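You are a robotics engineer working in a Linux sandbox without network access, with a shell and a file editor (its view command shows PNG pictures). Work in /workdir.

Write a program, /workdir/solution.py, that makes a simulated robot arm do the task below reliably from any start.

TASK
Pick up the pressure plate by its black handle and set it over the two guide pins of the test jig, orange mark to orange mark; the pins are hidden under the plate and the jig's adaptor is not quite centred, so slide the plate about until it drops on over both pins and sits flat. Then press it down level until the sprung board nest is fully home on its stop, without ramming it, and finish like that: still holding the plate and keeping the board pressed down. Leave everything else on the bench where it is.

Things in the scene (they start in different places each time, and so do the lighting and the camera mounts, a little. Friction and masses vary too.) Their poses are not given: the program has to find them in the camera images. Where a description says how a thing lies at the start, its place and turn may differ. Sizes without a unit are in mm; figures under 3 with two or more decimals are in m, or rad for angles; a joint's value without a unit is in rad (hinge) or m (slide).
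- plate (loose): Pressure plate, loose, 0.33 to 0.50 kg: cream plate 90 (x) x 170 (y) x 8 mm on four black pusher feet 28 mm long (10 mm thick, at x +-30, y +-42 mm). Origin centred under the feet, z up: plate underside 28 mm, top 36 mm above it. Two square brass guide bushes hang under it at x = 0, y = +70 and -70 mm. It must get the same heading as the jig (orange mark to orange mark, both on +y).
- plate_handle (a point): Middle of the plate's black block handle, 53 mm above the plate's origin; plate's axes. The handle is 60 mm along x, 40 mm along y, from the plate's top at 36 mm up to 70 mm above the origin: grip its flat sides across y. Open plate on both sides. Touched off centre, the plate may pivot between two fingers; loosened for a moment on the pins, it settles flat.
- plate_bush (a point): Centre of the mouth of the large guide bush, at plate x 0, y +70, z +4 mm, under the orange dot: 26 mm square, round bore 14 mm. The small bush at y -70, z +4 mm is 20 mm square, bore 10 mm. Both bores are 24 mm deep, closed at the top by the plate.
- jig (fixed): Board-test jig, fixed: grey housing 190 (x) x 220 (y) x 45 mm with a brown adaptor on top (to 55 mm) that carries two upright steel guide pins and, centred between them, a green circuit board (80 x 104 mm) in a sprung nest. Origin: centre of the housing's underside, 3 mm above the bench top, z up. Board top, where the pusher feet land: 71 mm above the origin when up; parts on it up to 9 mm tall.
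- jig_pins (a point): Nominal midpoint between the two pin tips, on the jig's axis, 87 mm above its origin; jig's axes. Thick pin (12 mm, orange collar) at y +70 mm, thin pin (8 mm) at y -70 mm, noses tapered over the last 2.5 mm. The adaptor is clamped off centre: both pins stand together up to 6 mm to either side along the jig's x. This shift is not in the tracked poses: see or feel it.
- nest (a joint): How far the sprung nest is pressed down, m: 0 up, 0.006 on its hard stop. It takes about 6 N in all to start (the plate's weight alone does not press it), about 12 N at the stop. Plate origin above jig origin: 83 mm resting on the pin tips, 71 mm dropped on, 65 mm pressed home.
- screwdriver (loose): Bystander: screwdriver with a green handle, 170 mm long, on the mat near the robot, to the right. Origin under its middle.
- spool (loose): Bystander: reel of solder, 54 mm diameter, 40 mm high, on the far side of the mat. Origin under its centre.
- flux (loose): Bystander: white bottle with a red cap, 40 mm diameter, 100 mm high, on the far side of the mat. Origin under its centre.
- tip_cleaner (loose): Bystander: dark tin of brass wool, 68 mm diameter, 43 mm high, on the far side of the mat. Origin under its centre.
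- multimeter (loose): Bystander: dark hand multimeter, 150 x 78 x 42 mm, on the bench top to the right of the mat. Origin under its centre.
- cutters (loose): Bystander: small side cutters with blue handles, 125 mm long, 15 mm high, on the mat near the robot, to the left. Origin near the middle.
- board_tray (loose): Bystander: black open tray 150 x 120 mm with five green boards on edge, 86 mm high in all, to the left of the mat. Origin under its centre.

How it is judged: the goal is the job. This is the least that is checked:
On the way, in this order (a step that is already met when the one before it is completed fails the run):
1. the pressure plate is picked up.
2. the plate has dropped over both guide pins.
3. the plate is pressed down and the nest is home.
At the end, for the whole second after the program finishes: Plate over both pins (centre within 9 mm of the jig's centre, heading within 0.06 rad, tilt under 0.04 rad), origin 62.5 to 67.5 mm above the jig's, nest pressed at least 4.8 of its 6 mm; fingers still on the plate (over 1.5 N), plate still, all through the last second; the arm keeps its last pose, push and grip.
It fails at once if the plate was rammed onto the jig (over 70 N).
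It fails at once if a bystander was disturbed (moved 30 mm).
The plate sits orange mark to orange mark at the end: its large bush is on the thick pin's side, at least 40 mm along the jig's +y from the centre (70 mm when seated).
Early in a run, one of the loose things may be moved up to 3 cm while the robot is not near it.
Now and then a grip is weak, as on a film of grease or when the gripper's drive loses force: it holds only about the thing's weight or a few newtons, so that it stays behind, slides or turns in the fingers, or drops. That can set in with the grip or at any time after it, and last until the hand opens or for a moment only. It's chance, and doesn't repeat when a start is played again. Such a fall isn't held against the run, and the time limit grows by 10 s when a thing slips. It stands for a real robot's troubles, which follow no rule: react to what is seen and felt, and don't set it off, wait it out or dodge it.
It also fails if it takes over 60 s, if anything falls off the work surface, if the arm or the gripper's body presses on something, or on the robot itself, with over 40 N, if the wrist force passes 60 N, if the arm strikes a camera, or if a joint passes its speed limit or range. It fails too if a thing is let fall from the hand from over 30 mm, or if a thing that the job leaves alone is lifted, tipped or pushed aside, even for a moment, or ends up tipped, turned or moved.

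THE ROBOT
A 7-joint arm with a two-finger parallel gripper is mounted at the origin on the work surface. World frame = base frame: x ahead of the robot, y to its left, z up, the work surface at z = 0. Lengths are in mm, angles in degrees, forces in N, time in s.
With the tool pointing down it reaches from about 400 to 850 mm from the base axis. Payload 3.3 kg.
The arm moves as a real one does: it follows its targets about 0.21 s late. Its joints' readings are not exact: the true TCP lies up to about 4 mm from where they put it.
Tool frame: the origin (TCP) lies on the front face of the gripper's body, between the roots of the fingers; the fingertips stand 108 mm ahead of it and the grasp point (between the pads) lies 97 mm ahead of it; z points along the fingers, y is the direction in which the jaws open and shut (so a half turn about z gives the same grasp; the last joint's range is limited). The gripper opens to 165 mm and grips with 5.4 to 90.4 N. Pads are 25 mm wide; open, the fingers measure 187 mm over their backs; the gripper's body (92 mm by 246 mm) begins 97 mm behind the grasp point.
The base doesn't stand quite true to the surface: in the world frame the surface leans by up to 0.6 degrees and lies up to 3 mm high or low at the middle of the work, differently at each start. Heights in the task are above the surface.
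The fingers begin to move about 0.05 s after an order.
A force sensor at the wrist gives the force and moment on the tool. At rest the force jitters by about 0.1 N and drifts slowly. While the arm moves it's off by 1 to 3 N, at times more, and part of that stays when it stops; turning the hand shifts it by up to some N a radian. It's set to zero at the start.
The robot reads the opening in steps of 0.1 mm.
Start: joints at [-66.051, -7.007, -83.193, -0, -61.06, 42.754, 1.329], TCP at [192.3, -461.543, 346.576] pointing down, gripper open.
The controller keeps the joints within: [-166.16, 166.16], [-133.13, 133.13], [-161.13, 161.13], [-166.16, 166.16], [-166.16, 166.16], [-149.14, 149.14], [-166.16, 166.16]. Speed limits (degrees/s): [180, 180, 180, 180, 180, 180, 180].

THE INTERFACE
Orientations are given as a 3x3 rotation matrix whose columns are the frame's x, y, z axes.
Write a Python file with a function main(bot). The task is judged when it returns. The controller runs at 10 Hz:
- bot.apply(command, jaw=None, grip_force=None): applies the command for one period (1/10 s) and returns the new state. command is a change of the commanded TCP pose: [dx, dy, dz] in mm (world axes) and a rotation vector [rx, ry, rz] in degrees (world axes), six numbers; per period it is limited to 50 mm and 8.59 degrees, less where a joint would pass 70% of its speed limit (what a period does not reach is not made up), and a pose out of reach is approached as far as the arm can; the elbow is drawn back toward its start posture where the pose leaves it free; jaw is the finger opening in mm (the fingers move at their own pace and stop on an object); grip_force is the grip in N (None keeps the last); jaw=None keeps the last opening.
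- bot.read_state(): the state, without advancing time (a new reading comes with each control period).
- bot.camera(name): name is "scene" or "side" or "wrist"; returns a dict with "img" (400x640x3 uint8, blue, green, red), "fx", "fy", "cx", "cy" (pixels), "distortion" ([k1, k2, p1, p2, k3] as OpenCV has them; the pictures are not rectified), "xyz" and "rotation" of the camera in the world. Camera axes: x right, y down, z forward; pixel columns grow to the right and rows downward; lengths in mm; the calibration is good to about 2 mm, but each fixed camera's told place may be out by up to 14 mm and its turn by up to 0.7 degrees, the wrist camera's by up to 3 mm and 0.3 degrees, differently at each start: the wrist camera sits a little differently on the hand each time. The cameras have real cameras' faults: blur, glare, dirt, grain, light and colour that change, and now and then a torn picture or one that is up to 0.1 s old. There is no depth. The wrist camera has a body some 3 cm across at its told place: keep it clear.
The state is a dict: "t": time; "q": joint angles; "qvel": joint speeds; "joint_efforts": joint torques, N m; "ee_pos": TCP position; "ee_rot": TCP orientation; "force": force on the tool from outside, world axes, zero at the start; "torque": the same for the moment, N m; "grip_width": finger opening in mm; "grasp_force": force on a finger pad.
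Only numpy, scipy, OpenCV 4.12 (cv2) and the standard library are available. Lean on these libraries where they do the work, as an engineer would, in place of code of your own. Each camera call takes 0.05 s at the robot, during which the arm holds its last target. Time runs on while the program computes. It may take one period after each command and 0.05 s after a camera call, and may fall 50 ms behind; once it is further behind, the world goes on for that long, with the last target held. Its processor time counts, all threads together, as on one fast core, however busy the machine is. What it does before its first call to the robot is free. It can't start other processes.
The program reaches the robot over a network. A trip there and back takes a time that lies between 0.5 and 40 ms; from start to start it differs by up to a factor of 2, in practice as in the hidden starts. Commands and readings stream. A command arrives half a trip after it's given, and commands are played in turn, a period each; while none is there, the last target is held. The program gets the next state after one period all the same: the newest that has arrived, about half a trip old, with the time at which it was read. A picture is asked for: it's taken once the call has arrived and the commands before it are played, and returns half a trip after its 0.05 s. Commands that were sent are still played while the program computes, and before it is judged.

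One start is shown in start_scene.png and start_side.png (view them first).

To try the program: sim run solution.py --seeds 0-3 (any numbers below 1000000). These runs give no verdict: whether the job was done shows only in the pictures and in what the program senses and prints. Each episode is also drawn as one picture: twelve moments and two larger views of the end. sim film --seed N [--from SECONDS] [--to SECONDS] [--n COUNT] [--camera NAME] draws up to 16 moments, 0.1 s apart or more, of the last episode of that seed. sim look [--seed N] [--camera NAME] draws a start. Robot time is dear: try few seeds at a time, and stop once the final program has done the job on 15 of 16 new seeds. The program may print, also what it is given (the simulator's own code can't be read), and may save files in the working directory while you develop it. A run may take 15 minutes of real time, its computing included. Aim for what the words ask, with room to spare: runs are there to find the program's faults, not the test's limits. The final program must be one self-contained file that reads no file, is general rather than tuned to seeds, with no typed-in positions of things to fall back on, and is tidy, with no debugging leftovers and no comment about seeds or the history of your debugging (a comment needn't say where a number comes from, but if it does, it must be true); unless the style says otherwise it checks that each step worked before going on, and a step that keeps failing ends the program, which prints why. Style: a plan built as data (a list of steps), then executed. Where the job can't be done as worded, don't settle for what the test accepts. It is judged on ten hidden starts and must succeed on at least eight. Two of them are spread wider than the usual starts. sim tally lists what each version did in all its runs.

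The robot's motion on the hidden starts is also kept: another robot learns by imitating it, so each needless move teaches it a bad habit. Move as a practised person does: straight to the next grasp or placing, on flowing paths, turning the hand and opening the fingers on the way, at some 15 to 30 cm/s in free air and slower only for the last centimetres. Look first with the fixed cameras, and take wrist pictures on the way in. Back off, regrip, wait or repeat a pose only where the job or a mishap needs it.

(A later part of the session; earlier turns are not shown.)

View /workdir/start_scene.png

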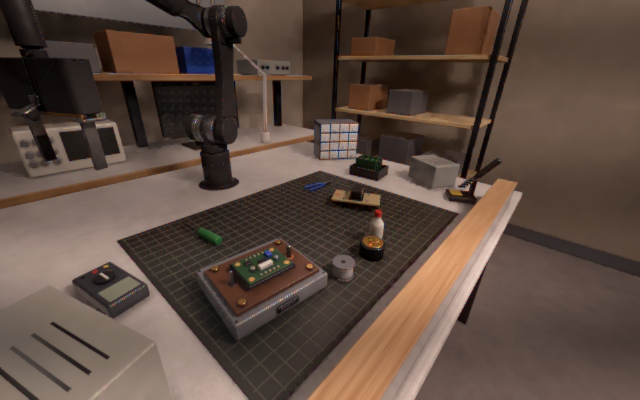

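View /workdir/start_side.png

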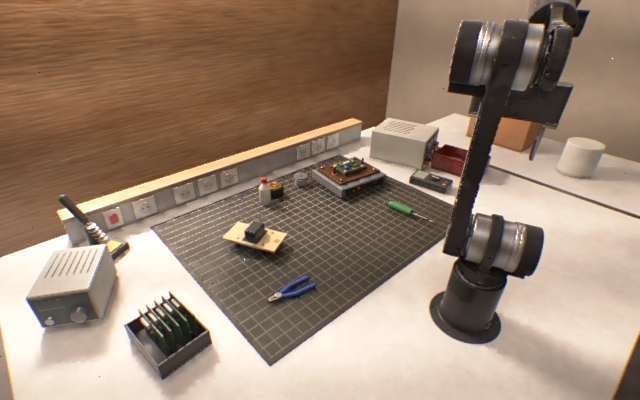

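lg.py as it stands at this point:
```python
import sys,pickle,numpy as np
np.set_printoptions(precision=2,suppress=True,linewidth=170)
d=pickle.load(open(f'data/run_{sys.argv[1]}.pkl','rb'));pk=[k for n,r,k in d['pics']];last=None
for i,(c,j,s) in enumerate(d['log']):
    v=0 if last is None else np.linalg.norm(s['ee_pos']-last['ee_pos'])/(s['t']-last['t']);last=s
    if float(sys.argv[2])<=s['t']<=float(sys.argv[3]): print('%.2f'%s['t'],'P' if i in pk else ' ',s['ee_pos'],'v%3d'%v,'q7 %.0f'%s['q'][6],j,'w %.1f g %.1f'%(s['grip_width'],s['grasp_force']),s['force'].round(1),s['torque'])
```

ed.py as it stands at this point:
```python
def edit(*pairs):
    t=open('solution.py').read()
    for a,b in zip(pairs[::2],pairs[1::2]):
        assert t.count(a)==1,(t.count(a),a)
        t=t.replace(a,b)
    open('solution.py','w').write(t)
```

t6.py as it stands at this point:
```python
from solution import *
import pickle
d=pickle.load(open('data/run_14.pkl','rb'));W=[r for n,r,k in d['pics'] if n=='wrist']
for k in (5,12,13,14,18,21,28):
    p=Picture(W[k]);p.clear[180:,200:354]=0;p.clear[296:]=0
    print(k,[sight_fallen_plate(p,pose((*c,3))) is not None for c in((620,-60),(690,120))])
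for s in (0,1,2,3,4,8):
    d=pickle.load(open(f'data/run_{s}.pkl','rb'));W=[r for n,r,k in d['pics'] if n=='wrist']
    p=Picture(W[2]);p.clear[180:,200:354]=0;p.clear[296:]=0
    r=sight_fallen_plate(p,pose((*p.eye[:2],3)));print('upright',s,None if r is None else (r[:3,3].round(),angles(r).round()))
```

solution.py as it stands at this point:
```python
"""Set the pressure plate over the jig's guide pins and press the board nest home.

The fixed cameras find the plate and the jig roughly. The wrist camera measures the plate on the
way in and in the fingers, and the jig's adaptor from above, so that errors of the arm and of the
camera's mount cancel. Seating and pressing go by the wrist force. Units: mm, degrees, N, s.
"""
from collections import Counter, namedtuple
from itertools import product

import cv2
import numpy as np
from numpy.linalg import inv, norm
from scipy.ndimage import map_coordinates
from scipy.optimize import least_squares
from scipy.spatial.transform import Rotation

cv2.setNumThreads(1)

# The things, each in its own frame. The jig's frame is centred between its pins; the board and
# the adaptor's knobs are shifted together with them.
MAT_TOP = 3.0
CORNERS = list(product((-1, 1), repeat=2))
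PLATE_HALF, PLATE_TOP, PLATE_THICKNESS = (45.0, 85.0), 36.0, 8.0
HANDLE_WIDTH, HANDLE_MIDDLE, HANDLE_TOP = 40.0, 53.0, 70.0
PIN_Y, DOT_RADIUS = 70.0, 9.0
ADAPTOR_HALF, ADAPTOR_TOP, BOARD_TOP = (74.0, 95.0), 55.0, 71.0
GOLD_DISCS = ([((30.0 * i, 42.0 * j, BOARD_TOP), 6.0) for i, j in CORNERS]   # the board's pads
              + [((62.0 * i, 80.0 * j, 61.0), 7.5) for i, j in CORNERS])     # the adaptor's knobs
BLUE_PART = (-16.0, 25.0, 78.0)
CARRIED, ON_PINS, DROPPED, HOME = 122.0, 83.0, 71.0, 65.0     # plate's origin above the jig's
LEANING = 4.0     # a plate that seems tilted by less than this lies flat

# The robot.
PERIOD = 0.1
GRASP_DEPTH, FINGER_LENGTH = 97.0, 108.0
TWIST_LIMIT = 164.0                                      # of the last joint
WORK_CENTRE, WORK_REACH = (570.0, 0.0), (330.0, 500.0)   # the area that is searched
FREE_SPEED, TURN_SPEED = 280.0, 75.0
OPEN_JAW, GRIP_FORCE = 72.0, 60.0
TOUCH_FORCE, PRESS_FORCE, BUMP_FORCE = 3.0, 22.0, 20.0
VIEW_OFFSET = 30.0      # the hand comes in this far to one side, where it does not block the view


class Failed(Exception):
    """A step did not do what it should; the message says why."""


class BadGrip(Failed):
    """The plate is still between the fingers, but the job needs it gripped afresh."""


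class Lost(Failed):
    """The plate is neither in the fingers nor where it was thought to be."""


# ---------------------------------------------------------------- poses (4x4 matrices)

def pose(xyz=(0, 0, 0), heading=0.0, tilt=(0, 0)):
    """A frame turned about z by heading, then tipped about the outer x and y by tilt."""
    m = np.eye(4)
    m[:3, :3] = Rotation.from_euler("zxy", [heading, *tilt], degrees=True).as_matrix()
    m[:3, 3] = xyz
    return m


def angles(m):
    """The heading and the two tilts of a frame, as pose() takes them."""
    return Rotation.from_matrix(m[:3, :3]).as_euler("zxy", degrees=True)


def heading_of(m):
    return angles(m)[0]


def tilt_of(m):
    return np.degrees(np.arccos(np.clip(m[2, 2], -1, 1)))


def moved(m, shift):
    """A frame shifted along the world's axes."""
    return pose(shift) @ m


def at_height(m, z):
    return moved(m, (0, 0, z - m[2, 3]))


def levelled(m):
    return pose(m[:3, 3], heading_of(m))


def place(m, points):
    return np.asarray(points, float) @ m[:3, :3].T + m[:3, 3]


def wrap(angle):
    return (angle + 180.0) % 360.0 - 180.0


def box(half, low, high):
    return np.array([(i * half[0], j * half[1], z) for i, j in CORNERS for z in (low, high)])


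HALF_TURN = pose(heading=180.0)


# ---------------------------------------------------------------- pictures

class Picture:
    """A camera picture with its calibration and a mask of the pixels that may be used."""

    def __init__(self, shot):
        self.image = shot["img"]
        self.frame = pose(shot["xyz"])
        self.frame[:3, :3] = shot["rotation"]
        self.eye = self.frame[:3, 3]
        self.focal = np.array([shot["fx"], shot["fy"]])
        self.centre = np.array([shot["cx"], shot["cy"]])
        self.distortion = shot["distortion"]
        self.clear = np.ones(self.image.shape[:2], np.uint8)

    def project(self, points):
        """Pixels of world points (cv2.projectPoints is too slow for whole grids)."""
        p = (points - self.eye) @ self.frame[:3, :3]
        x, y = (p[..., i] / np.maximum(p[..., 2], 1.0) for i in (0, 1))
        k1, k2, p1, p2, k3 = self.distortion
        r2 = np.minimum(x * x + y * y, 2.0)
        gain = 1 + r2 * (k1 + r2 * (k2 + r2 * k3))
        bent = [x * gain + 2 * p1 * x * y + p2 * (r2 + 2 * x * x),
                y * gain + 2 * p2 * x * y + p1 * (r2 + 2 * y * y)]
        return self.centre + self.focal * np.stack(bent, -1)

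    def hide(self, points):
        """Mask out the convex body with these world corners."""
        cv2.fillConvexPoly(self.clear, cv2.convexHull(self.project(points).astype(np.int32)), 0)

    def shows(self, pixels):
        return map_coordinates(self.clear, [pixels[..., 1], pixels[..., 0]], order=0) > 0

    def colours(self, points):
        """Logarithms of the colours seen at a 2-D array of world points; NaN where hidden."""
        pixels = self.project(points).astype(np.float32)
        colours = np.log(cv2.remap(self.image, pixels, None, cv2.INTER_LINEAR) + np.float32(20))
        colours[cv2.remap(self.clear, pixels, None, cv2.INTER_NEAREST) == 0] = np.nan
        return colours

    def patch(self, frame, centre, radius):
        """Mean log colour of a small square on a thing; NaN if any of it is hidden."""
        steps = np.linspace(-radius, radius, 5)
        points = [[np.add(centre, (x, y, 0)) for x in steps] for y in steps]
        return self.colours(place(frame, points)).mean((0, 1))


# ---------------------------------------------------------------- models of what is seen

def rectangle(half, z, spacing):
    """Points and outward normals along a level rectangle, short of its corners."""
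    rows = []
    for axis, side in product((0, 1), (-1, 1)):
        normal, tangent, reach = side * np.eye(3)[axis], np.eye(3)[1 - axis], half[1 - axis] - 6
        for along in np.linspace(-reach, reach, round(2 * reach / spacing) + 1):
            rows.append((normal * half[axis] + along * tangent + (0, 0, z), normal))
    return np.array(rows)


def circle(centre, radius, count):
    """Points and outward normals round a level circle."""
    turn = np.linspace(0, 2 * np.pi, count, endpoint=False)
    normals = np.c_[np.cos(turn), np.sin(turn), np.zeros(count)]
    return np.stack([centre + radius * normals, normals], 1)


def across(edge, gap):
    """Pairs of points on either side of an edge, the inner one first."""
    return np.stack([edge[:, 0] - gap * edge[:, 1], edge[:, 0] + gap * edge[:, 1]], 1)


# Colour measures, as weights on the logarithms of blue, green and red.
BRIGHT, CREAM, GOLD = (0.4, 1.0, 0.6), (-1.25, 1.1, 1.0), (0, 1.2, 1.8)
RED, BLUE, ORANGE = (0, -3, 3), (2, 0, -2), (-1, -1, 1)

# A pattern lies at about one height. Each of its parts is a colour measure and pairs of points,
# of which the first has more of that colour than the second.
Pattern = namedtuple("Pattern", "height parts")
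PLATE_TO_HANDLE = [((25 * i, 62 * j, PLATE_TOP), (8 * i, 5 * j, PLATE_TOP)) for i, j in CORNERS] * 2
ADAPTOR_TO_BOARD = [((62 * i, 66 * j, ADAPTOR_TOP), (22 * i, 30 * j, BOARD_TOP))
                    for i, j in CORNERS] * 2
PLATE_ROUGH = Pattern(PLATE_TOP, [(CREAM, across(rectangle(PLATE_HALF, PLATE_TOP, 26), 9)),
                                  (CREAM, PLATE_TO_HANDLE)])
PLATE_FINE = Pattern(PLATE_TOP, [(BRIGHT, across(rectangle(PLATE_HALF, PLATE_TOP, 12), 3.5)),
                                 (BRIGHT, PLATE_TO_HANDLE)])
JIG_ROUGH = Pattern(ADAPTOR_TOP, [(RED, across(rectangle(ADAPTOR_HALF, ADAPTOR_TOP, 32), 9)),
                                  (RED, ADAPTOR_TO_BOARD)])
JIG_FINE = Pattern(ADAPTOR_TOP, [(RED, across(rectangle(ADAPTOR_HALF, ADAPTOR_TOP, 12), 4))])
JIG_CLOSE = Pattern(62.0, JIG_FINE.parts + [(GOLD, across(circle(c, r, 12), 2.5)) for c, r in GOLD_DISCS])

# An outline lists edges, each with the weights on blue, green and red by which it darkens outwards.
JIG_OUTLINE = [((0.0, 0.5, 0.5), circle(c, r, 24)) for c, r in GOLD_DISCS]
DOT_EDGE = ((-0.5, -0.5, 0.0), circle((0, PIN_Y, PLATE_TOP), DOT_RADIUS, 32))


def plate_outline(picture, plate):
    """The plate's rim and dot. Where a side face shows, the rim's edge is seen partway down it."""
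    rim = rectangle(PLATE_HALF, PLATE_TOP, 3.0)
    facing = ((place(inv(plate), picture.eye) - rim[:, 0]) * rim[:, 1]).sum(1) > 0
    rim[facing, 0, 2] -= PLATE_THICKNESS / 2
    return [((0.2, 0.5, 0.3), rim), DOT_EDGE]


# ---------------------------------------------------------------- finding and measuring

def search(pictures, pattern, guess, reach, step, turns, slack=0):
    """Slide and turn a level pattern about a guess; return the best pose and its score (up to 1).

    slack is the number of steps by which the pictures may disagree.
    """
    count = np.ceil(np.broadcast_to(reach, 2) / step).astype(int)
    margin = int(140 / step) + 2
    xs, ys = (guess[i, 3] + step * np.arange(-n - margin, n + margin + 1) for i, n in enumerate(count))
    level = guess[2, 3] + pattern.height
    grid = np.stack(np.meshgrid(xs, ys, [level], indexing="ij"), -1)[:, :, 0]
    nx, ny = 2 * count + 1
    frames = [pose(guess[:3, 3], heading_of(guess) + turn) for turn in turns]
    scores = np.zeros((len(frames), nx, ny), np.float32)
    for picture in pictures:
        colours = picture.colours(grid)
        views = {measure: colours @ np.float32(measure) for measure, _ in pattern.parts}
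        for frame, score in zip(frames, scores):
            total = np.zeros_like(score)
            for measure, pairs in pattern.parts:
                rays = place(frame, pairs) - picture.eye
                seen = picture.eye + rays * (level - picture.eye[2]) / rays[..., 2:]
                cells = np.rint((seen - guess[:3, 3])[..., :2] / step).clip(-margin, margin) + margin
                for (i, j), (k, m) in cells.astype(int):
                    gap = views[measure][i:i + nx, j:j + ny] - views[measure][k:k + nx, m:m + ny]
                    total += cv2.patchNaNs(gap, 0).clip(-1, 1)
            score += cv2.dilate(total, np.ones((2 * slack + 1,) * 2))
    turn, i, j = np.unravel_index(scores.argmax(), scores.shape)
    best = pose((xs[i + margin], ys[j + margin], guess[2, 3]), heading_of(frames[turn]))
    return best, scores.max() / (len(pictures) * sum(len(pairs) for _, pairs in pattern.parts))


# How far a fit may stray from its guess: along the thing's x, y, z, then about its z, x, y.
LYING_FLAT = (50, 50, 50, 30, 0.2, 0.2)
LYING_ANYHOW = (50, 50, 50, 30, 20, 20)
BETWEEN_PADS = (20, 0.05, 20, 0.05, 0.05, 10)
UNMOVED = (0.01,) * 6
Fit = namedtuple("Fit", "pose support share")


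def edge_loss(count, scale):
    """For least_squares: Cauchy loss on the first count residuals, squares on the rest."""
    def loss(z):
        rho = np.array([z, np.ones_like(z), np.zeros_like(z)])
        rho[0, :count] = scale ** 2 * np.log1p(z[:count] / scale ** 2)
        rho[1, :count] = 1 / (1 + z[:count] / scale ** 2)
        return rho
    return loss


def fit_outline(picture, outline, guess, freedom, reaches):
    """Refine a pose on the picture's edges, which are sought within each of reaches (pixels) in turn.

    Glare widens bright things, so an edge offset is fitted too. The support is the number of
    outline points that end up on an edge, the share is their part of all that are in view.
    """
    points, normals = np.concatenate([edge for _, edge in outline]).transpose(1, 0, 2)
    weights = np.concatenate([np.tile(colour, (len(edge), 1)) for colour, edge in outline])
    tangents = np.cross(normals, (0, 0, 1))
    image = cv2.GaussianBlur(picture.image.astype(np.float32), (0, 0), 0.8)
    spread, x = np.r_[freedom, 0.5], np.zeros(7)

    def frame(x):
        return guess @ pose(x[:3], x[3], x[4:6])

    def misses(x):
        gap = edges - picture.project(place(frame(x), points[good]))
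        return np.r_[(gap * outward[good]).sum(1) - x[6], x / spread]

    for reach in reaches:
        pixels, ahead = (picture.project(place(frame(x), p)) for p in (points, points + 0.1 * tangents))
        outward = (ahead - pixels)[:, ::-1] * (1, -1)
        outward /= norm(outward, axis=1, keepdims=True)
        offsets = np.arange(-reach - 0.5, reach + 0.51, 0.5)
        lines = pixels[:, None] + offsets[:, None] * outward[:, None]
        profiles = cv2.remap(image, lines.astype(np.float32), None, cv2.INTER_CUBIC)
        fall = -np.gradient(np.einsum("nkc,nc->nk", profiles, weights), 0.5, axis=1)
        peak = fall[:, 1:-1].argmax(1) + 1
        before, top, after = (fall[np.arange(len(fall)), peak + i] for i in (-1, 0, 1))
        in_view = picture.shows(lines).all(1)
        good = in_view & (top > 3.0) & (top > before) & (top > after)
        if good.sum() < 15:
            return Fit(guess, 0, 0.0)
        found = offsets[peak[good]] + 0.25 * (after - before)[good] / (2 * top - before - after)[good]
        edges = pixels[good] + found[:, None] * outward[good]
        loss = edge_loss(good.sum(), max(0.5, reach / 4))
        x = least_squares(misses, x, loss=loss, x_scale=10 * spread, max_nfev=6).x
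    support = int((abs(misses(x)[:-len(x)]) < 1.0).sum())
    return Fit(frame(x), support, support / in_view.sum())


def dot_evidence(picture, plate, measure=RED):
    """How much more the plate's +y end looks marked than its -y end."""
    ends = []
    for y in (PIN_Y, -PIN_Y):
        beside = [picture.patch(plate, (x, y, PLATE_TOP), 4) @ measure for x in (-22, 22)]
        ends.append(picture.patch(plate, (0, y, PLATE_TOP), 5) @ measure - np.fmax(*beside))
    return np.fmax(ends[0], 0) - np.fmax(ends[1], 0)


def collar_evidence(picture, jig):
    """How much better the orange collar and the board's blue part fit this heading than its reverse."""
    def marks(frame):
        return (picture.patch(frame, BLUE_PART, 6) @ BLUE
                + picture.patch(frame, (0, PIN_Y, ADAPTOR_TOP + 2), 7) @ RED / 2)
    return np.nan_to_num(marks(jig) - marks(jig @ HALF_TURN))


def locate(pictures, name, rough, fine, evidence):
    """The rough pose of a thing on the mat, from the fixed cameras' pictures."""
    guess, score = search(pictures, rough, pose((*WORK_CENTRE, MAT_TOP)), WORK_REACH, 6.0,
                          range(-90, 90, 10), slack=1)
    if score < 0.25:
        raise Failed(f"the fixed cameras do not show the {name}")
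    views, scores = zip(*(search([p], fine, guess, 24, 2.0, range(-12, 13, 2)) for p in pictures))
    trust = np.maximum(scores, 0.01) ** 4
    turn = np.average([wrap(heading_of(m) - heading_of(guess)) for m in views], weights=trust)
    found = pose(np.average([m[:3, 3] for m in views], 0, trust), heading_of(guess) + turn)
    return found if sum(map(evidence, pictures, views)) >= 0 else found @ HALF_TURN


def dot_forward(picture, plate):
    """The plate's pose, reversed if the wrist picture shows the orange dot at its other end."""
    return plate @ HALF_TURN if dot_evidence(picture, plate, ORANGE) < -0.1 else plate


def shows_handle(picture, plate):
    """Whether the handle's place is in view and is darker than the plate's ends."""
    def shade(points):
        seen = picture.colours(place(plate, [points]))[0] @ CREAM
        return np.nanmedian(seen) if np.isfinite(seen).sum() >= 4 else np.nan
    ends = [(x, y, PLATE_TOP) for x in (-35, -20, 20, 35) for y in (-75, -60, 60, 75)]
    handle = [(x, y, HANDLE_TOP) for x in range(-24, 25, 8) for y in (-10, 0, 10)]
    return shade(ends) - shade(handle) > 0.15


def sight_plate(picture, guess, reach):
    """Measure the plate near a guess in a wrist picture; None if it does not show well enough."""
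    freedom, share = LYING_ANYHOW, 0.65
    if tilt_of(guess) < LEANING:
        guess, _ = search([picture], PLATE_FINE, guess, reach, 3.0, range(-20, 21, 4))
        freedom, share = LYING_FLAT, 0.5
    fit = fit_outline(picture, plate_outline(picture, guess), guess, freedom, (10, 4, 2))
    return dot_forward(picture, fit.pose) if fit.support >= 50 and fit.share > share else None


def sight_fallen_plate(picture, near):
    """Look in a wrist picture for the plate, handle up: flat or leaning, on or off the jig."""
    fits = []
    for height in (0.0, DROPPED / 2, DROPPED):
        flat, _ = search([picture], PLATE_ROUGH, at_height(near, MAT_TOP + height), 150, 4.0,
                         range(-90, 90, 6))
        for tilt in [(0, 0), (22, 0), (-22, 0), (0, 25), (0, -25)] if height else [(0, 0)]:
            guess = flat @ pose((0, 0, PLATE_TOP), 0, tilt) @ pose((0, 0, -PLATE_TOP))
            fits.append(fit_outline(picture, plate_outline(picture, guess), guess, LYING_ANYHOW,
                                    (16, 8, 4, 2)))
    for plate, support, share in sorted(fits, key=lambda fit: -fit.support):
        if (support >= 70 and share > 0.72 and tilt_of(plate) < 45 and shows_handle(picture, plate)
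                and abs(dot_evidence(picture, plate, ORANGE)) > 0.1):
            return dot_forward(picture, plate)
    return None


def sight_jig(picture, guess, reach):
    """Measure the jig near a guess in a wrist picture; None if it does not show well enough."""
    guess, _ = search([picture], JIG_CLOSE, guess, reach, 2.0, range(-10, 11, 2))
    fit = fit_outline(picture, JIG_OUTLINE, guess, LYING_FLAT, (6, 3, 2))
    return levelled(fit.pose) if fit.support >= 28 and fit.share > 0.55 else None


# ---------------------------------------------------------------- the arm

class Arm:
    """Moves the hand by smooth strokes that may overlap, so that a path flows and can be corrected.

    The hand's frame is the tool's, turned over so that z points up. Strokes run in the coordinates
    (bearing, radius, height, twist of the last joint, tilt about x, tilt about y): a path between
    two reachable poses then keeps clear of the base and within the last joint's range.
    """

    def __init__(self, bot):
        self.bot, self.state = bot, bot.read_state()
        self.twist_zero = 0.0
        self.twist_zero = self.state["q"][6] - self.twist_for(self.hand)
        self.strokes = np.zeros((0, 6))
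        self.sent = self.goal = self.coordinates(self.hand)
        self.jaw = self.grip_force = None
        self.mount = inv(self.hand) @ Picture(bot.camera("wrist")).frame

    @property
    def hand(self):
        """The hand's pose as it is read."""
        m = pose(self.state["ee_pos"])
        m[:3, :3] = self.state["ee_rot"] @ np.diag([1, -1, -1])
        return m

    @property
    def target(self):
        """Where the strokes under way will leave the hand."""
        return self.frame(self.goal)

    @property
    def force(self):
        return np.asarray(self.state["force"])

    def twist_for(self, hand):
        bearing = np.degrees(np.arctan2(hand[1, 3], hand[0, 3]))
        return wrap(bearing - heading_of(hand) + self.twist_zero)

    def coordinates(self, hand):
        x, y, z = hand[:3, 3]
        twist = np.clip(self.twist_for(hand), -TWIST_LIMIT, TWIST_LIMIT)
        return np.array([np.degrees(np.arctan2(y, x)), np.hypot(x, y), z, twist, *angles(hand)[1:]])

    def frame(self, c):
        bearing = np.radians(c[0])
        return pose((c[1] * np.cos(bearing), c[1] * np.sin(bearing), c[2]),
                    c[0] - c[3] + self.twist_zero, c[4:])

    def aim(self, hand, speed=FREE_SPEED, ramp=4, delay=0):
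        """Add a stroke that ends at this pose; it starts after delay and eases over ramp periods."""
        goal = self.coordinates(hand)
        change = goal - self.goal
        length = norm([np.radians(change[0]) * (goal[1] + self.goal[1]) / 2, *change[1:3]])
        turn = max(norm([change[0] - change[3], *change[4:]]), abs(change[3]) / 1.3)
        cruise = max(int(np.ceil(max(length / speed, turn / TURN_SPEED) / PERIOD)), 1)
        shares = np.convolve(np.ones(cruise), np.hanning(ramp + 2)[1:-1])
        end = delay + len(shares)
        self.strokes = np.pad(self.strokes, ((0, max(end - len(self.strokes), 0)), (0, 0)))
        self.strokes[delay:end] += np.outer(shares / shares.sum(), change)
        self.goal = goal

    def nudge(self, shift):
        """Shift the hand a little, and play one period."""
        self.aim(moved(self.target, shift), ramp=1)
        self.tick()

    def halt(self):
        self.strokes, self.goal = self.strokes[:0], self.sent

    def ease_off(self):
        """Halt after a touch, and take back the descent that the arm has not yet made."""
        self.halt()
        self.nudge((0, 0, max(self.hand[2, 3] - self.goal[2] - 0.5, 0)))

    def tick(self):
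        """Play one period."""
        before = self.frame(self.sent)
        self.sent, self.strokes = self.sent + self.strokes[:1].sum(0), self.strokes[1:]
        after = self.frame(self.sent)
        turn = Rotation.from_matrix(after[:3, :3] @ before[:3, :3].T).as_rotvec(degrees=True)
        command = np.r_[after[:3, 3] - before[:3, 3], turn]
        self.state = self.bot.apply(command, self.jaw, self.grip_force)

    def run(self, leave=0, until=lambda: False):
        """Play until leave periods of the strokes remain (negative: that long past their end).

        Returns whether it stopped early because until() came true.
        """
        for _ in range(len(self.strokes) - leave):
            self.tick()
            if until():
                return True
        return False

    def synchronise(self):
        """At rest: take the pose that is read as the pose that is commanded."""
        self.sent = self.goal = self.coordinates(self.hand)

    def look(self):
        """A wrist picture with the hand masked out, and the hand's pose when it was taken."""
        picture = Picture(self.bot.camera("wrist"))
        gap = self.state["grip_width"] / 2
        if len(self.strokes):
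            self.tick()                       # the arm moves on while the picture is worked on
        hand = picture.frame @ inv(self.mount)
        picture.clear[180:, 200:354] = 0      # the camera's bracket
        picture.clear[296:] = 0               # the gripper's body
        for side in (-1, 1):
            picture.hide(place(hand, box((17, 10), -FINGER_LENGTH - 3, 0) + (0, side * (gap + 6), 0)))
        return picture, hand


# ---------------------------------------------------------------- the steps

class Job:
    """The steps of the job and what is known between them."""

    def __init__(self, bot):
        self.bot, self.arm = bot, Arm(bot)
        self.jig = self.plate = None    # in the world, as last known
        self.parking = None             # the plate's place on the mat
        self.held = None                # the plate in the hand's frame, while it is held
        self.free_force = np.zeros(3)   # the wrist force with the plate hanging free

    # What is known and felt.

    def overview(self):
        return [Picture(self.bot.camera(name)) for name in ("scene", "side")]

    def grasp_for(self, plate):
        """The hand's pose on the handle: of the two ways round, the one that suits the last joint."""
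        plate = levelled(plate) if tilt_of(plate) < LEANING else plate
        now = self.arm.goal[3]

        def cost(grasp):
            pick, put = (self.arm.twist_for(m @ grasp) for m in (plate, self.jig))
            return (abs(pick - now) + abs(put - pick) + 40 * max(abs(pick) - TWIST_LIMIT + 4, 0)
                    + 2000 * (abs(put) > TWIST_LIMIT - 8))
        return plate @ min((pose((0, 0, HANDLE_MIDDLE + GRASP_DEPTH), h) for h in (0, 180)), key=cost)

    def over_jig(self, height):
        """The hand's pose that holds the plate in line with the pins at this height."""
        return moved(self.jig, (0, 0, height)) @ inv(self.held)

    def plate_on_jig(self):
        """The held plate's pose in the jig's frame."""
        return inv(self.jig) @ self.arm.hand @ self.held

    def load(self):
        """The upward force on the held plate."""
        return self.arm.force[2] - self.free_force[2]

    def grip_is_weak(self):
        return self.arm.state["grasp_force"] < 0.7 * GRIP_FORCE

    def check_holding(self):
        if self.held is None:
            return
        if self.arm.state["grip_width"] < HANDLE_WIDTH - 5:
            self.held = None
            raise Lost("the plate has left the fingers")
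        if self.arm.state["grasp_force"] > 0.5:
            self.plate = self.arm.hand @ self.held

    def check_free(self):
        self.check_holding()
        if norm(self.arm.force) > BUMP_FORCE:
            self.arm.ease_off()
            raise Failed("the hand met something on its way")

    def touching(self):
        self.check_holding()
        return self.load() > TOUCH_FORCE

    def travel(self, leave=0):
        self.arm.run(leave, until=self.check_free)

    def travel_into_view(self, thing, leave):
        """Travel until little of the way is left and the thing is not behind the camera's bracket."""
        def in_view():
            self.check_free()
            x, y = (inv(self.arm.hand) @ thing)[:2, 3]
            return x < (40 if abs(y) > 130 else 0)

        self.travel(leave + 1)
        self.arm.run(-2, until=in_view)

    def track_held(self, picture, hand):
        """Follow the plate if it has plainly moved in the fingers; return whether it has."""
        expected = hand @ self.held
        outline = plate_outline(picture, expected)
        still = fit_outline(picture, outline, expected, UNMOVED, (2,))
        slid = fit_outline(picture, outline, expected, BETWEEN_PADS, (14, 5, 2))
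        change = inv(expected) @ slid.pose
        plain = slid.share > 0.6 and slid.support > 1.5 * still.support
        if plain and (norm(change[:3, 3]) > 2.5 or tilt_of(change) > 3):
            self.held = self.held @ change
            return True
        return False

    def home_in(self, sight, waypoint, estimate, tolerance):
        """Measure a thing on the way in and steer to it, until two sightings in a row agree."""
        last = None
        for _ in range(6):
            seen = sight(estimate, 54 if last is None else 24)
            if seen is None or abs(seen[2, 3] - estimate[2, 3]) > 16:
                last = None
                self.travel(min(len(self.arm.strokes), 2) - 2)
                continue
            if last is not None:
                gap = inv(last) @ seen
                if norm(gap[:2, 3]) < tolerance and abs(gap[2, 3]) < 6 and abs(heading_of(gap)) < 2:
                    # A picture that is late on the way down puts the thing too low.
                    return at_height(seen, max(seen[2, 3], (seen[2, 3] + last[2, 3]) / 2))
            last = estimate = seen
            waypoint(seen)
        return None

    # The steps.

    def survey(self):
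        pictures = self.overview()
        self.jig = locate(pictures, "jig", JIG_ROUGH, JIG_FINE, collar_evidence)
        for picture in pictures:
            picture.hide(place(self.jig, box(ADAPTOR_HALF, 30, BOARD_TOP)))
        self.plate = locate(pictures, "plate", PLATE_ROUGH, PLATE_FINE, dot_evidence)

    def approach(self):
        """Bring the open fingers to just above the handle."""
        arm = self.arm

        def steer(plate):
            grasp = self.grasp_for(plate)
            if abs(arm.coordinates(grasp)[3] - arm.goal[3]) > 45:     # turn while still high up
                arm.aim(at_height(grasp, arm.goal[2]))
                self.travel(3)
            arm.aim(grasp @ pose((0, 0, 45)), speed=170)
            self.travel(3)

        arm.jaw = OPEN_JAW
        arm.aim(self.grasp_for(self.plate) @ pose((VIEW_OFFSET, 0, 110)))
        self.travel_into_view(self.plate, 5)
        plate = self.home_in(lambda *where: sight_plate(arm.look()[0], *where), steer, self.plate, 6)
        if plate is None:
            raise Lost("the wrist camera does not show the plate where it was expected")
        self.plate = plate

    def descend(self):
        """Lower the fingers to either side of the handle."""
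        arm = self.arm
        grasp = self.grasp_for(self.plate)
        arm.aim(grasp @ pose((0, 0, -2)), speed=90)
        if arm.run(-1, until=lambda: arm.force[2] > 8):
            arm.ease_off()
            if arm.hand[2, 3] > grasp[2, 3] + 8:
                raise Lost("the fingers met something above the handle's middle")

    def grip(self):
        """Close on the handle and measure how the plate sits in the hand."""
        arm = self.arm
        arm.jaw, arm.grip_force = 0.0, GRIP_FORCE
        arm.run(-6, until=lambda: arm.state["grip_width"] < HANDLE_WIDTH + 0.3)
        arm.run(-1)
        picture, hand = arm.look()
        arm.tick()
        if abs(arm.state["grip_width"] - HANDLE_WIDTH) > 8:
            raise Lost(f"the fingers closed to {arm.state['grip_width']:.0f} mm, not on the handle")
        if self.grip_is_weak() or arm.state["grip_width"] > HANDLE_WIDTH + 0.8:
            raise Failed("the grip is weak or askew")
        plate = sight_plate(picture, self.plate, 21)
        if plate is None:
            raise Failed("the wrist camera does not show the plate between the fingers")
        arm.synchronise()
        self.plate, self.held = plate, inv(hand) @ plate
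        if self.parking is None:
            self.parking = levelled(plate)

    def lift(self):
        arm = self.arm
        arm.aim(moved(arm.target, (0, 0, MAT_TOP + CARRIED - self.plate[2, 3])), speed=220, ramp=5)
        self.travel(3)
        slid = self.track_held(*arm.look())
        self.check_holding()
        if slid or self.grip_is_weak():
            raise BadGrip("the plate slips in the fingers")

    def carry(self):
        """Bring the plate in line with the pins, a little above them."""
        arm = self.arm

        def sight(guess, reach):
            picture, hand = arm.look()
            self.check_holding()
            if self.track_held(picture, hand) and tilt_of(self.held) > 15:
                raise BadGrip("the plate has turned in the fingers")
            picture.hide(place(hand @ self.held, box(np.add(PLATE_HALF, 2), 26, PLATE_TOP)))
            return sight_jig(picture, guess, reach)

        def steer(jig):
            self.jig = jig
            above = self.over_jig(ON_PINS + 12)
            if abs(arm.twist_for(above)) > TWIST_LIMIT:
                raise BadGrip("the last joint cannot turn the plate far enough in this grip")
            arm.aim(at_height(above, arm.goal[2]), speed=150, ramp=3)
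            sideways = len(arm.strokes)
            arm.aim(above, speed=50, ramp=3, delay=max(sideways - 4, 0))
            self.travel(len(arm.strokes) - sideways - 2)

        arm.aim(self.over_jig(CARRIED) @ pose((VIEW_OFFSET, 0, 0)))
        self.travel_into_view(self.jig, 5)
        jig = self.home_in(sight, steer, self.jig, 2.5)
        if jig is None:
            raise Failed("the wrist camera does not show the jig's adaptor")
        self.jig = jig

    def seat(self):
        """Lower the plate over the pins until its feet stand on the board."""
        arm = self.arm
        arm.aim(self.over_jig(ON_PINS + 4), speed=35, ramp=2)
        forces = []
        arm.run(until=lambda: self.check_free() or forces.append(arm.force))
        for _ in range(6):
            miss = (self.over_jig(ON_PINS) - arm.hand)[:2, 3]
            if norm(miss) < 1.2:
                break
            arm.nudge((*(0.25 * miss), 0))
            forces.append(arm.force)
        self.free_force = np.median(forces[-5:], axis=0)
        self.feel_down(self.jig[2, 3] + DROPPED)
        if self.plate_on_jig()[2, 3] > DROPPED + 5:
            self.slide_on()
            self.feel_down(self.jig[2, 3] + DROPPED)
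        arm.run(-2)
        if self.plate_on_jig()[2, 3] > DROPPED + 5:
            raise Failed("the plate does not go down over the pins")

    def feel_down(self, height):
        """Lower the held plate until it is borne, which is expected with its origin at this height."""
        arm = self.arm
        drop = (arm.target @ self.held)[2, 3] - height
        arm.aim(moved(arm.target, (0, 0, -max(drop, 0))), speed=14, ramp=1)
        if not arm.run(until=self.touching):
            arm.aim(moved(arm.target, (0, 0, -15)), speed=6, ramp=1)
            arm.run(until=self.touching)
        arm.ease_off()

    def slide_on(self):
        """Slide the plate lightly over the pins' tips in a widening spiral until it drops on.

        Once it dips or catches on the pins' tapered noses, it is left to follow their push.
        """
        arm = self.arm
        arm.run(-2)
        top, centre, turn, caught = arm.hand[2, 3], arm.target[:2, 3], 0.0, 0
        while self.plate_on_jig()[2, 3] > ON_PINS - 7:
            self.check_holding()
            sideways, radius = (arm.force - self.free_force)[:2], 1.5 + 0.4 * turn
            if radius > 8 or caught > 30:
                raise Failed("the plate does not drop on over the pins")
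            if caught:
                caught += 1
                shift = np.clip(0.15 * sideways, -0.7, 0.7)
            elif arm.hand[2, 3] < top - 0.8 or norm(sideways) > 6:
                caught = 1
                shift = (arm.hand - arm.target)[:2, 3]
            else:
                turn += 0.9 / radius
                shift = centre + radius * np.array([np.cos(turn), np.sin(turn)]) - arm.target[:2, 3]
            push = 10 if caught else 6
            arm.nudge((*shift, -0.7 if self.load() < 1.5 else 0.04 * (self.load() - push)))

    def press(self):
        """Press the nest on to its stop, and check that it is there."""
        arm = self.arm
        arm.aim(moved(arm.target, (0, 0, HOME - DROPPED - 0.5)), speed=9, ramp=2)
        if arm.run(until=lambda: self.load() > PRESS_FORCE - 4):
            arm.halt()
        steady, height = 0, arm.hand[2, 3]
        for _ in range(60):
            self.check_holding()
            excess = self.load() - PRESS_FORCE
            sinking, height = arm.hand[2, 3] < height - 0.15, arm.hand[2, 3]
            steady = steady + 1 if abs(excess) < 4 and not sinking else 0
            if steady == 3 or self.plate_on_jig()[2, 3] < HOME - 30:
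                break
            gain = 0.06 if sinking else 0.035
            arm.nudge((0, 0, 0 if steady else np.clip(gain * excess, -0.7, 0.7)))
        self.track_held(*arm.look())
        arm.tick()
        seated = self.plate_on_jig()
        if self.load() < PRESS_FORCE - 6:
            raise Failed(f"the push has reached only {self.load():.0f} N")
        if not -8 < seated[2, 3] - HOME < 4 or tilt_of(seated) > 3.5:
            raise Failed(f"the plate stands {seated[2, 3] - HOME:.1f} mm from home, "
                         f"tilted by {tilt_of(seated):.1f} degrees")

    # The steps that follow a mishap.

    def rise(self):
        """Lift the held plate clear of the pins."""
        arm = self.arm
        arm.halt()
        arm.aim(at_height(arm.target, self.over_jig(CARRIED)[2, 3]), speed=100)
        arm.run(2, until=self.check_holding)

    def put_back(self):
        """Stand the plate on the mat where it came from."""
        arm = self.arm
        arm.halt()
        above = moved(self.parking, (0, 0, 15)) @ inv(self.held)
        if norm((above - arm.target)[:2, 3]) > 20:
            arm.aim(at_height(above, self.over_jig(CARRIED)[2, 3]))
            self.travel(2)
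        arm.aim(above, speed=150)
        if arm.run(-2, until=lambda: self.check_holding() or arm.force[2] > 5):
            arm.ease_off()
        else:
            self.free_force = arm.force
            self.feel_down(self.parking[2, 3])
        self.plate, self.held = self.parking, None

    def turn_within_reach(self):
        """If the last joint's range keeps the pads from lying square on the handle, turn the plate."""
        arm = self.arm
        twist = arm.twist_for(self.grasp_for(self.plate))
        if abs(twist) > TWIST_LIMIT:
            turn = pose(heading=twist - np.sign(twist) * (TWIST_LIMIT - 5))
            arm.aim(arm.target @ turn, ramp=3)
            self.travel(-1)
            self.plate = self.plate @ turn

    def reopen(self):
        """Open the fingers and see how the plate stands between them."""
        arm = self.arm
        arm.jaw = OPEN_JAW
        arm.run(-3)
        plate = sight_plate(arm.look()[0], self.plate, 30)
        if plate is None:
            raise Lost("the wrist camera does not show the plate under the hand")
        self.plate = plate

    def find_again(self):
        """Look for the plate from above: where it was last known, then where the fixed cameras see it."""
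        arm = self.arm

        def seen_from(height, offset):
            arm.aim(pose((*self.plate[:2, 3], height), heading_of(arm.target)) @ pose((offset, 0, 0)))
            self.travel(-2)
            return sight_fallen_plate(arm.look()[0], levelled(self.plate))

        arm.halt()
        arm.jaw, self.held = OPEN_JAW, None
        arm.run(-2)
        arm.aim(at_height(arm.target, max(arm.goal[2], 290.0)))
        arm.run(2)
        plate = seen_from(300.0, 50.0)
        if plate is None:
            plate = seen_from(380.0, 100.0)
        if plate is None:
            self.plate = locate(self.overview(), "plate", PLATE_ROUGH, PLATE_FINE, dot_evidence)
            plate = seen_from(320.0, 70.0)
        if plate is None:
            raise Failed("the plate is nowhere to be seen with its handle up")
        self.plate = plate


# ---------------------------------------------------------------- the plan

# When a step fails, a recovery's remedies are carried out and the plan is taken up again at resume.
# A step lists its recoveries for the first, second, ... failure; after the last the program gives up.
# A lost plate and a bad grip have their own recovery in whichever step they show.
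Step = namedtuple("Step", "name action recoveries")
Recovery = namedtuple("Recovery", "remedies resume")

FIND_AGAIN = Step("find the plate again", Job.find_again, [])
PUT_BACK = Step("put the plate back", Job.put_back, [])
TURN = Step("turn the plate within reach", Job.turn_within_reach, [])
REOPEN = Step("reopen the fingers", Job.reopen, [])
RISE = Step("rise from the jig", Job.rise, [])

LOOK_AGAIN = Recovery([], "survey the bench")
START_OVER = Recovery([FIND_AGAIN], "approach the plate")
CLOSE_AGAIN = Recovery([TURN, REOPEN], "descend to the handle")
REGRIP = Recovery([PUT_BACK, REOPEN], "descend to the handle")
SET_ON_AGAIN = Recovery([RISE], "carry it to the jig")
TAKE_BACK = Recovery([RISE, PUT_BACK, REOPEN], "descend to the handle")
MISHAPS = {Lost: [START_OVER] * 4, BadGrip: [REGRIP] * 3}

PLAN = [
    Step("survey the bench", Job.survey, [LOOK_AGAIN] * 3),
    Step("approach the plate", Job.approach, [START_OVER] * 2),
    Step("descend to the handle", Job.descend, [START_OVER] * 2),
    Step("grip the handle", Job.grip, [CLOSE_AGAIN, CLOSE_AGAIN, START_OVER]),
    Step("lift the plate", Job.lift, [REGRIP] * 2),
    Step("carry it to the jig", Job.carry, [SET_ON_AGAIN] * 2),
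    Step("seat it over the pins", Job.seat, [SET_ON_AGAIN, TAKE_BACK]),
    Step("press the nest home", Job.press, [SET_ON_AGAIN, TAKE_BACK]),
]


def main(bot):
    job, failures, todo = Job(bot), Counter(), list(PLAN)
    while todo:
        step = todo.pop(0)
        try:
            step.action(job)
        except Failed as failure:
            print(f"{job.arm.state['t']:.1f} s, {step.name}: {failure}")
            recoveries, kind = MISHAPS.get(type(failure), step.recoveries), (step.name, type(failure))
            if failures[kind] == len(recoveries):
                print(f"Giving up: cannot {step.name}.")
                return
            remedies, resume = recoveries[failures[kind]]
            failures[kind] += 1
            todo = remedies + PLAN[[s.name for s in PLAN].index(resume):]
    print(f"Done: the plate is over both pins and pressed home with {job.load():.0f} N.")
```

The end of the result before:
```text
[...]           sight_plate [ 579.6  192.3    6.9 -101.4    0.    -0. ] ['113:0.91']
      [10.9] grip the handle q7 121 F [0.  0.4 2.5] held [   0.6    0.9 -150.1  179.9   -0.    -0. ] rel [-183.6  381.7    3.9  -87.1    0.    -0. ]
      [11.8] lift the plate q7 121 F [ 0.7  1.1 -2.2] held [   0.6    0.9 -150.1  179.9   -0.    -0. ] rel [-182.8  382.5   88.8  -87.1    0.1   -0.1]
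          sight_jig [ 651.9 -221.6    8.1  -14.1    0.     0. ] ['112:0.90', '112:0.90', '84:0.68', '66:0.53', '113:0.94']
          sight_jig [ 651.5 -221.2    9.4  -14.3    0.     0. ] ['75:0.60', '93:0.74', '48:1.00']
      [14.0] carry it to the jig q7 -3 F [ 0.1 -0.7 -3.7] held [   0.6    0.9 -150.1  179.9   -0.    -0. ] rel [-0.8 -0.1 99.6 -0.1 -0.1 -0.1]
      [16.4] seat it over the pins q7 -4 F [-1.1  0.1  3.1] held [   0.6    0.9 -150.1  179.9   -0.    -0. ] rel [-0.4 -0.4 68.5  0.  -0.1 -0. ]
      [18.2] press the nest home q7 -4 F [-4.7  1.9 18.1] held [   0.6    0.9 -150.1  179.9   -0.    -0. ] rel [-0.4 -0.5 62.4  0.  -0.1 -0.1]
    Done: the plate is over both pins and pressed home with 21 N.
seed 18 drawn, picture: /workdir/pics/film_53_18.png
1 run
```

```bash
cd /workdir; python3 lg.py 15 4.4 7.2 | awk 'NR%2'; echo; python3 lg.py 15 17.4 21.8 | awk 'NR%2'; echo; python3 lg.py 17 11.4 12.3; cat > t7.py <<'E'
import solution as S
from solution import *
import pickle
d=pickle.load(open('data/w_1056887.pkl','rb'));e=pickle.load(open('data/run_0.pkl','rb'))
fo=S.fit_outline
for c in [d['pics'][2][0],d['pics'][4][0],[r for n,r,k in e['pics'] if n=='wrist'][2]]:
    p=Picture(c);p.clear[180:,200:354]=0;p.clear[296:]=0;L=[]
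    S.fit_outline=lambda *a:(L.append(fo(*a)),L[-1])[1]
    r=sight_fallen_plate(p,pose((555,-55,3)));f=max(L,key=lambda f:f.support)
    print(r is not None,f.pose[:3,3].round(),angles(f.pose).round(),f[1:],shows_handle(p,f.pose),dot_evidence(p,f.pose,ORANGE),dot_evidence(p,f.pose,(-2,-1,1)))
E
python3 t7.py
```

```text
4.57 P [ 520.16 -352.88  150.03] v  0 q7 -110 0.0 w 39.8 g 60.0 [0.3 0.6 2.3] [ 0.2  -0.14 -0.05]
4.77   [ 519.95 -352.97  150.02] v  1 q7 -110 0.0 w 39.8 g 60.0 [ 1.  -0.3  1.8] [-0.08 -0.34 -0.02]
4.97   [ 516.1  -350.76  154.2 ] v 53 q7 -110 0.0 w 39.9 g 26.1 [-0.1 -0.8 -4.5] [-0.02 -0.05 -0.01]
5.17   [ 518.64 -352.42  185.93] v190 q7 -110 0.0 w 39.8 g 60.0 [ 0.6 -0.6 -3.3] [-0.01 -0.   -0.  ]
5.46 P [ 519.7  -353.11  241.69] v181 q7 -110 0.0 w 39.8 g 60.0 [-1.2 -0.5 -1.4] [-0.01 -0.01 -0.02]
5.66   [ 519.12 -352.73  259.63] v 76 q7 -110 0.0 w 39.8 g 60.0 [-0.3 -0.1 -2.4] [-0.01  0.01 -0.01]
5.86   [ 518.88 -352.56  258.34] v 26 q7 -110 0.0 w 39.8 g 60.0 [-0.7 -0.6 -3. ] [-0.02 -0.   -0.02]
6.06   [ 519.09 -352.35  236.57] v129 q7 -110 0.0 w 39.8 g 60.0 [-0.3 -0.  -2.7] [-0.02 -0.02 -0.02]
6.26   [ 519.22 -351.95  207.96] v143 q7 -110 0.0 w 39.8 g 60.0 [ 0.7 -0.3 -2.1] [-0.02 -0.02 -0.01]
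6.46   [ 519.25 -351.56  182.93] v113 q7 -110 46 w 40.7 g 0.0 [ 0.2 -0.9 -1.4] [-0.02 -0.   -0.01]
6.66   [ 519.87 -351.9   172.59] v 37 q7 -110 46 w 45.9 g 0.0 [-0.4 -0.4  0.1] [-0.03  0.   -0.01]
6.86   [ 519.59 -351.72  170.36] v  4 q7 -110 0.0 w 39.2 g 60.0 [-1.4  0.9  6.6] [ 0.21  0.25 -0.01]
7.06   [ 519.66 -351.75  170.26] v  1 q7 -110 72.0 w 40.2 g 0.1 [-2.   0.9  3.9] [ 0.09  0.14 -0.02]

17.46   [662.51 252.73 237.18] v 13 q7 37 0.0 w 39.8 g 60.0 [-0.7 -0.3 -3. ] [-0.    0.01  0.  ]
17.66   [662.47 252.71 234.51] v 13 q7 37 0.0 w 39.8 g 60.0 [-0.6  0.3 -3. ] [ 0.  0. -0.]
17.86   [662.46 252.71 231.84] v 13 q7 37 0.0 w 39.8 g 60.0 [-0.7  0.2 -3.3] [-0.    0.02 -0.01]
18.06   [662.45 252.7  229.18] v 13 q7 37 0.0 w 39.8 g 60.0 [-0.4  0.3 -2.6] [-0.01  0.03 -0.01]
18.26   [662.43 252.7  226.69] v 11 q7 37 0.0 w 39.8 g 60.0 [-0.2 -0.3 -3.3] [-0.    0.03  0.01]
18.46   [662.45 252.71 225.19] v  6 q7 37 0.0 w 39.8 g 60.0 [-0.2 -0.1 -3. ] [ 0.    0.03 -0.01]
18.66   [662.51 252.69 224.4 ] v  1 q7 37 0.0 w 39.8 g 60.0 [-0.1 -0.4 -0.4] [-0.05  0.02 -0.  ]
18.86   [662.89 252.3  223.89] v  2 q7 37 0.0 w 39.8 g 60.0 [-0.4 -0.7  2.9] [-0.   -0.01  0.  ]
19.06   [662.9  252.28 223.86] v  0 q7 37 0.0 w 39.8 g 60.0 [-0.5 -0.5  3. ] [0.11 0.03 0.02]
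19.26   [662.9  252.28 223.54] v  3 q7 37 0.0 w 39.8 g 60.0 [-0.7 -0.6  3.4] [0.12 0.06 0.06]
19.46   [662.91 252.24 222.37] v  6 q7 37 0.0 w 39.8 g 60.0 [-0.7 -0.4  4.5] [0.11 0.03 0.04]
19.66   [662.89 252.18 220.91] v  7 q7 37 0.0 w 39.8 g 60.0 [-0.7 -0.7  5.8] [0.15 0.01 0.05]
19.86   [662.87 252.15 219.59] v  6 q7 37 0.0 w 39.8 g 60.0 [-0.6 -0.4  6.8] [0.16 0.01 0.06]
20.06   [662.86 252.15 218.49] v  5 q7 37 0.0 w 39.8 g 60.0 [-0.6 -0.6  7.6] [0.14 0.02 0.05]
20.26   [662.86 252.14 217.68] v  4 q7 37 0.0 w 39.8 g 60.0 [-0.6 -0.6  8.6] [0.11 0.09 0.05]
20.46   [662.93 252.11 216.76] v  5 q7 37 0.0 w 39.8 g 60.0 [-0.7 -0.6  8.8] [0.07 0.09 0.07]
20.66   [663.02 252.08 215.58] v  5 q7 37 0.0 w 39.8 g 60.0 [-0.9 -1.1  9.4] [0.08 0.05 0.08]
20.86   [663.07 252.07 214.41] v  5 q7 37 0.0 w 39.8 g 60.0 [-0.7 -0.7  9.2] [0.09 0.04 0.08]
21.06   [663.1  252.07 213.26] v  5 q7 37 0.0 w 39.8 g 60.0 [-0.6 -0.9  9. ] [0.08 0.04 0.07]
21.26   [663.12 252.07 212.77] v  0 q7 37 0.0 w 39.8 g 62.0 [-1.8 -1.2 13.2] [0.11 0.28 0.08]
21.46   [663.14 252.07 212.69] v  0 q7 37 0.0 w 39.8 g 63.9 [-2.6 -1.6 16.7] [0.09 0.49 0.08]
21.74 P [663.15 252.08 212.67] v  0 q7 37 0.0 w 39.8 g 64.4 [-3.  -1.8 17.7] [0.06 0.59 0.09]

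11.47   [591.88 207.01 232.64] v 21 q7 25 0.0 w 71.0 g 0.0 [-0.2 -0.2  0.1] [ 0.    0.01 -0.  ]
11.57   [591.98 207.06 231.78] v  8 q7 25 0.0 w 51.6 g 0.0 [-0.4 -0.2  0.3] [0.   0.02 0.  ]
11.67   [591.91 205.8  231.67] v 12 q7 25 0.0 w 39.8 g 60.0 [-1.6 -0.8  2.5] [0.46 0.07 0.  ]
11.77   [592.03 205.78 231.61] v  1 q7 24 0.0 w 39.8 g 60.0 [-0.1 -1.4  2.4] [-0.13 -0.08  0.01]
11.95 P [591.96 205.82 231.11] v  2 q7 25 0.0 w 40.0 g 9.5 [-0.1 -1.5  1.1] [-0.22 -0.   -0.02]
12.05   [591.89 206.4  230.93] v  6 q7 25 72.0 w 40.9 g 0.8 [-0.1 -1.  -0.1] [-0.2   0.02 -0.  ]
12.15   [591.91 207.67 230.72] v 12 q7 25 72.0 w 60.4 g 0.0 [ 0.  -0.5  0.3] [0.01 0.   0.  ]
12.25   [591.65 209.47 230.7 ] v 18 q7 25 72.0 w 70.6 g 0.0 [-0.1 -0.2  0.2] [ 0.03  0.01 -0.  ]
False [742. 129. -40.] [ 65.   9. -47.] (59, np.float64(0.3105263157894737)) False -0.3073115348815918 -0.6102323532104492
False [743.  15. -11.] [-90.  -2.  -1.] (123, np.float64(0.7784810126582279)) True 0.0 0.0
False [658.  -5. -14.] [-70.   9.   5.] (48, np.float64(0.2909090909090909)) False 0.06831026077270508 0.13341093063354492
```

```bash
cd /workdir; python3 - <<'E'
from ed import edit
edit('''JIG_ROUGH = Pattern(''','''PLATE_FALLEN = Pattern(PLATE_TOP, [(BRIGHT, across(rectangle(PLATE_HALF, PLATE_TOP, 16), 7)),
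                                   (BRIGHT, PLATE_TO_HANDLE * 2)])
JIG_ROUGH = Pattern(''',
"search([picture], PLATE_ROUGH, at_height","search([picture], PLATE_FALLEN, at_height",
'''    def load(self):''','''    def is_seated(self):
        """Whether the held plate is down over the pins already, as it may be after a drop."""
        on = self.plate_on_jig()
        return norm(on[:2, 3]) < 2.5 and on[2, 3] < DROPPED + 3 and abs(heading_of(on)) < 2

    def load(self):''',
'''Step = namedtuple("Step", "name action recoveries")''','''Step = namedtuple("Step", "name action recoveries skip_if", defaults=[None])''',
'''Job.lift, [REGRIP] * 2)''','''Job.lift, [REGRIP] * 2, Job.is_seated)''',
'''Job.carry, [SET_ON_AGAIN] * 2)''','''Job.carry, [SET_ON_AGAIN] * 2, Job.is_seated)''',
'''Job.seat, [SET_ON_AGAIN, TAKE_BACK])''','''Job.seat, [SET_ON_AGAIN, TAKE_BACK], Job.is_seated)''',
'''        try:
            step.action''','''        if step.skip_if and step.skip_if(job):
            continue
        try:
            step.action''')
E
python3 t7.py; python3 t6.py; cat > t8.py <<'E'
from solution import *
import pickle,glob
rng=np.random.default_rng(0)
for s in range(5,19):
    d=pickle.load(open(f'data/run_{s}.pkl','rb'));W=[r for n,r,k in d['pics'] if n=='wrist'];o=[]
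    for k in (1,2):
        p=Picture(W[k]);p.clear[180:,200:354]=0;p.clear[296:]=0
        r=sight_fallen_plate(p,pose((*p.eye[:2],3)));o.append(None if r is None else np.r_[r[:3,3],angles(r)].round().tolist())
    print(s,o)
E
python3 t8.py
```

```text
True [556. -62.  15.] [-73.  -0.   4.] (120, np.float64(0.8450704225352113)) True 0.1128377914428711 0.2256755828857422
True [556. -61.  13.] [-73.   0.   3.] (123, np.float64(0.8367346938775511)) True 0.1197972297668457 0.2395944595336914
False [556. -44.  12.] [-74.   4.  -9.] (100, np.float64(0.7194244604316546)) True 0.1301579475402832 0.2603158950805664
5 [False, False]
12 [False, False]
13 [False, False]
14 [False, False]
18 [False, False]
21 [False, False]
28 [False, False]
upright 0 None
upright 1 (array([653., 251.,   1.]), array([-5., -1.,  2.]))
upright 2 (array([ 537., -149.,    1.]), array([-133.,   -1.,   -1.]))
upright 3 (array([ 615., -235.,    2.]), array([-16.,   0.,   0.]))
upright 4 (array([ 530., -287.,    4.]), array([-130.,   -1.,   -1.]))
upright 8 (array([ 573., -204.,    4.]), array([79., -1., -1.]))
5 [None, None]
6 [[678.0, -79.0, 7.0, -160.0, -1.0, -2.0], [702.0, -84.0, 5.0, -160.0, -3.0, -0.0]]
7 [[581.0, 301.0, 7.0, -121.0, 0.0, 0.0], [580.0, 301.0, 7.0, -121.0, 3.0, 2.0]]
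8 [[570.0, -205.0, 7.0, 80.0, -2.0, 7.0], [573.0, -204.0, 4.0, 79.0, -1.0, -1.0]]
9 [None, [625.0, 122.0, 2.0, -96.0, 1.0, 1.0]]
10 [[542.0, -250.0, 3.0, 49.0, 0.0, -2.0], None]
11 [None, [561.0, -177.0, -0.0, 158.0, -1.0, -1.0]]
12 [[612.0, 319.0, 9.0, 10.0, -1.0, -1.0], None]
13 [[509.0, -206.0, 4.0, 168.0, -1.0, 0.0], [509.0, -206.0, 4.0, 167.0, -2.0, 1.0]]
14 [[644.0, 122.0, 8.0, 65.0, 0.0, -2.0], [645.0, 121.0, 7.0, 65.0, -2.0, -2.0]]
15 [[520.0, -350.0, 0.0, 78.0, 0.0, 2.0], None]
16 [None, None]
17 [[447.0, -244.0, 2.0, 43.0, -0.0, -1.0], None]
18 [None, None]
```

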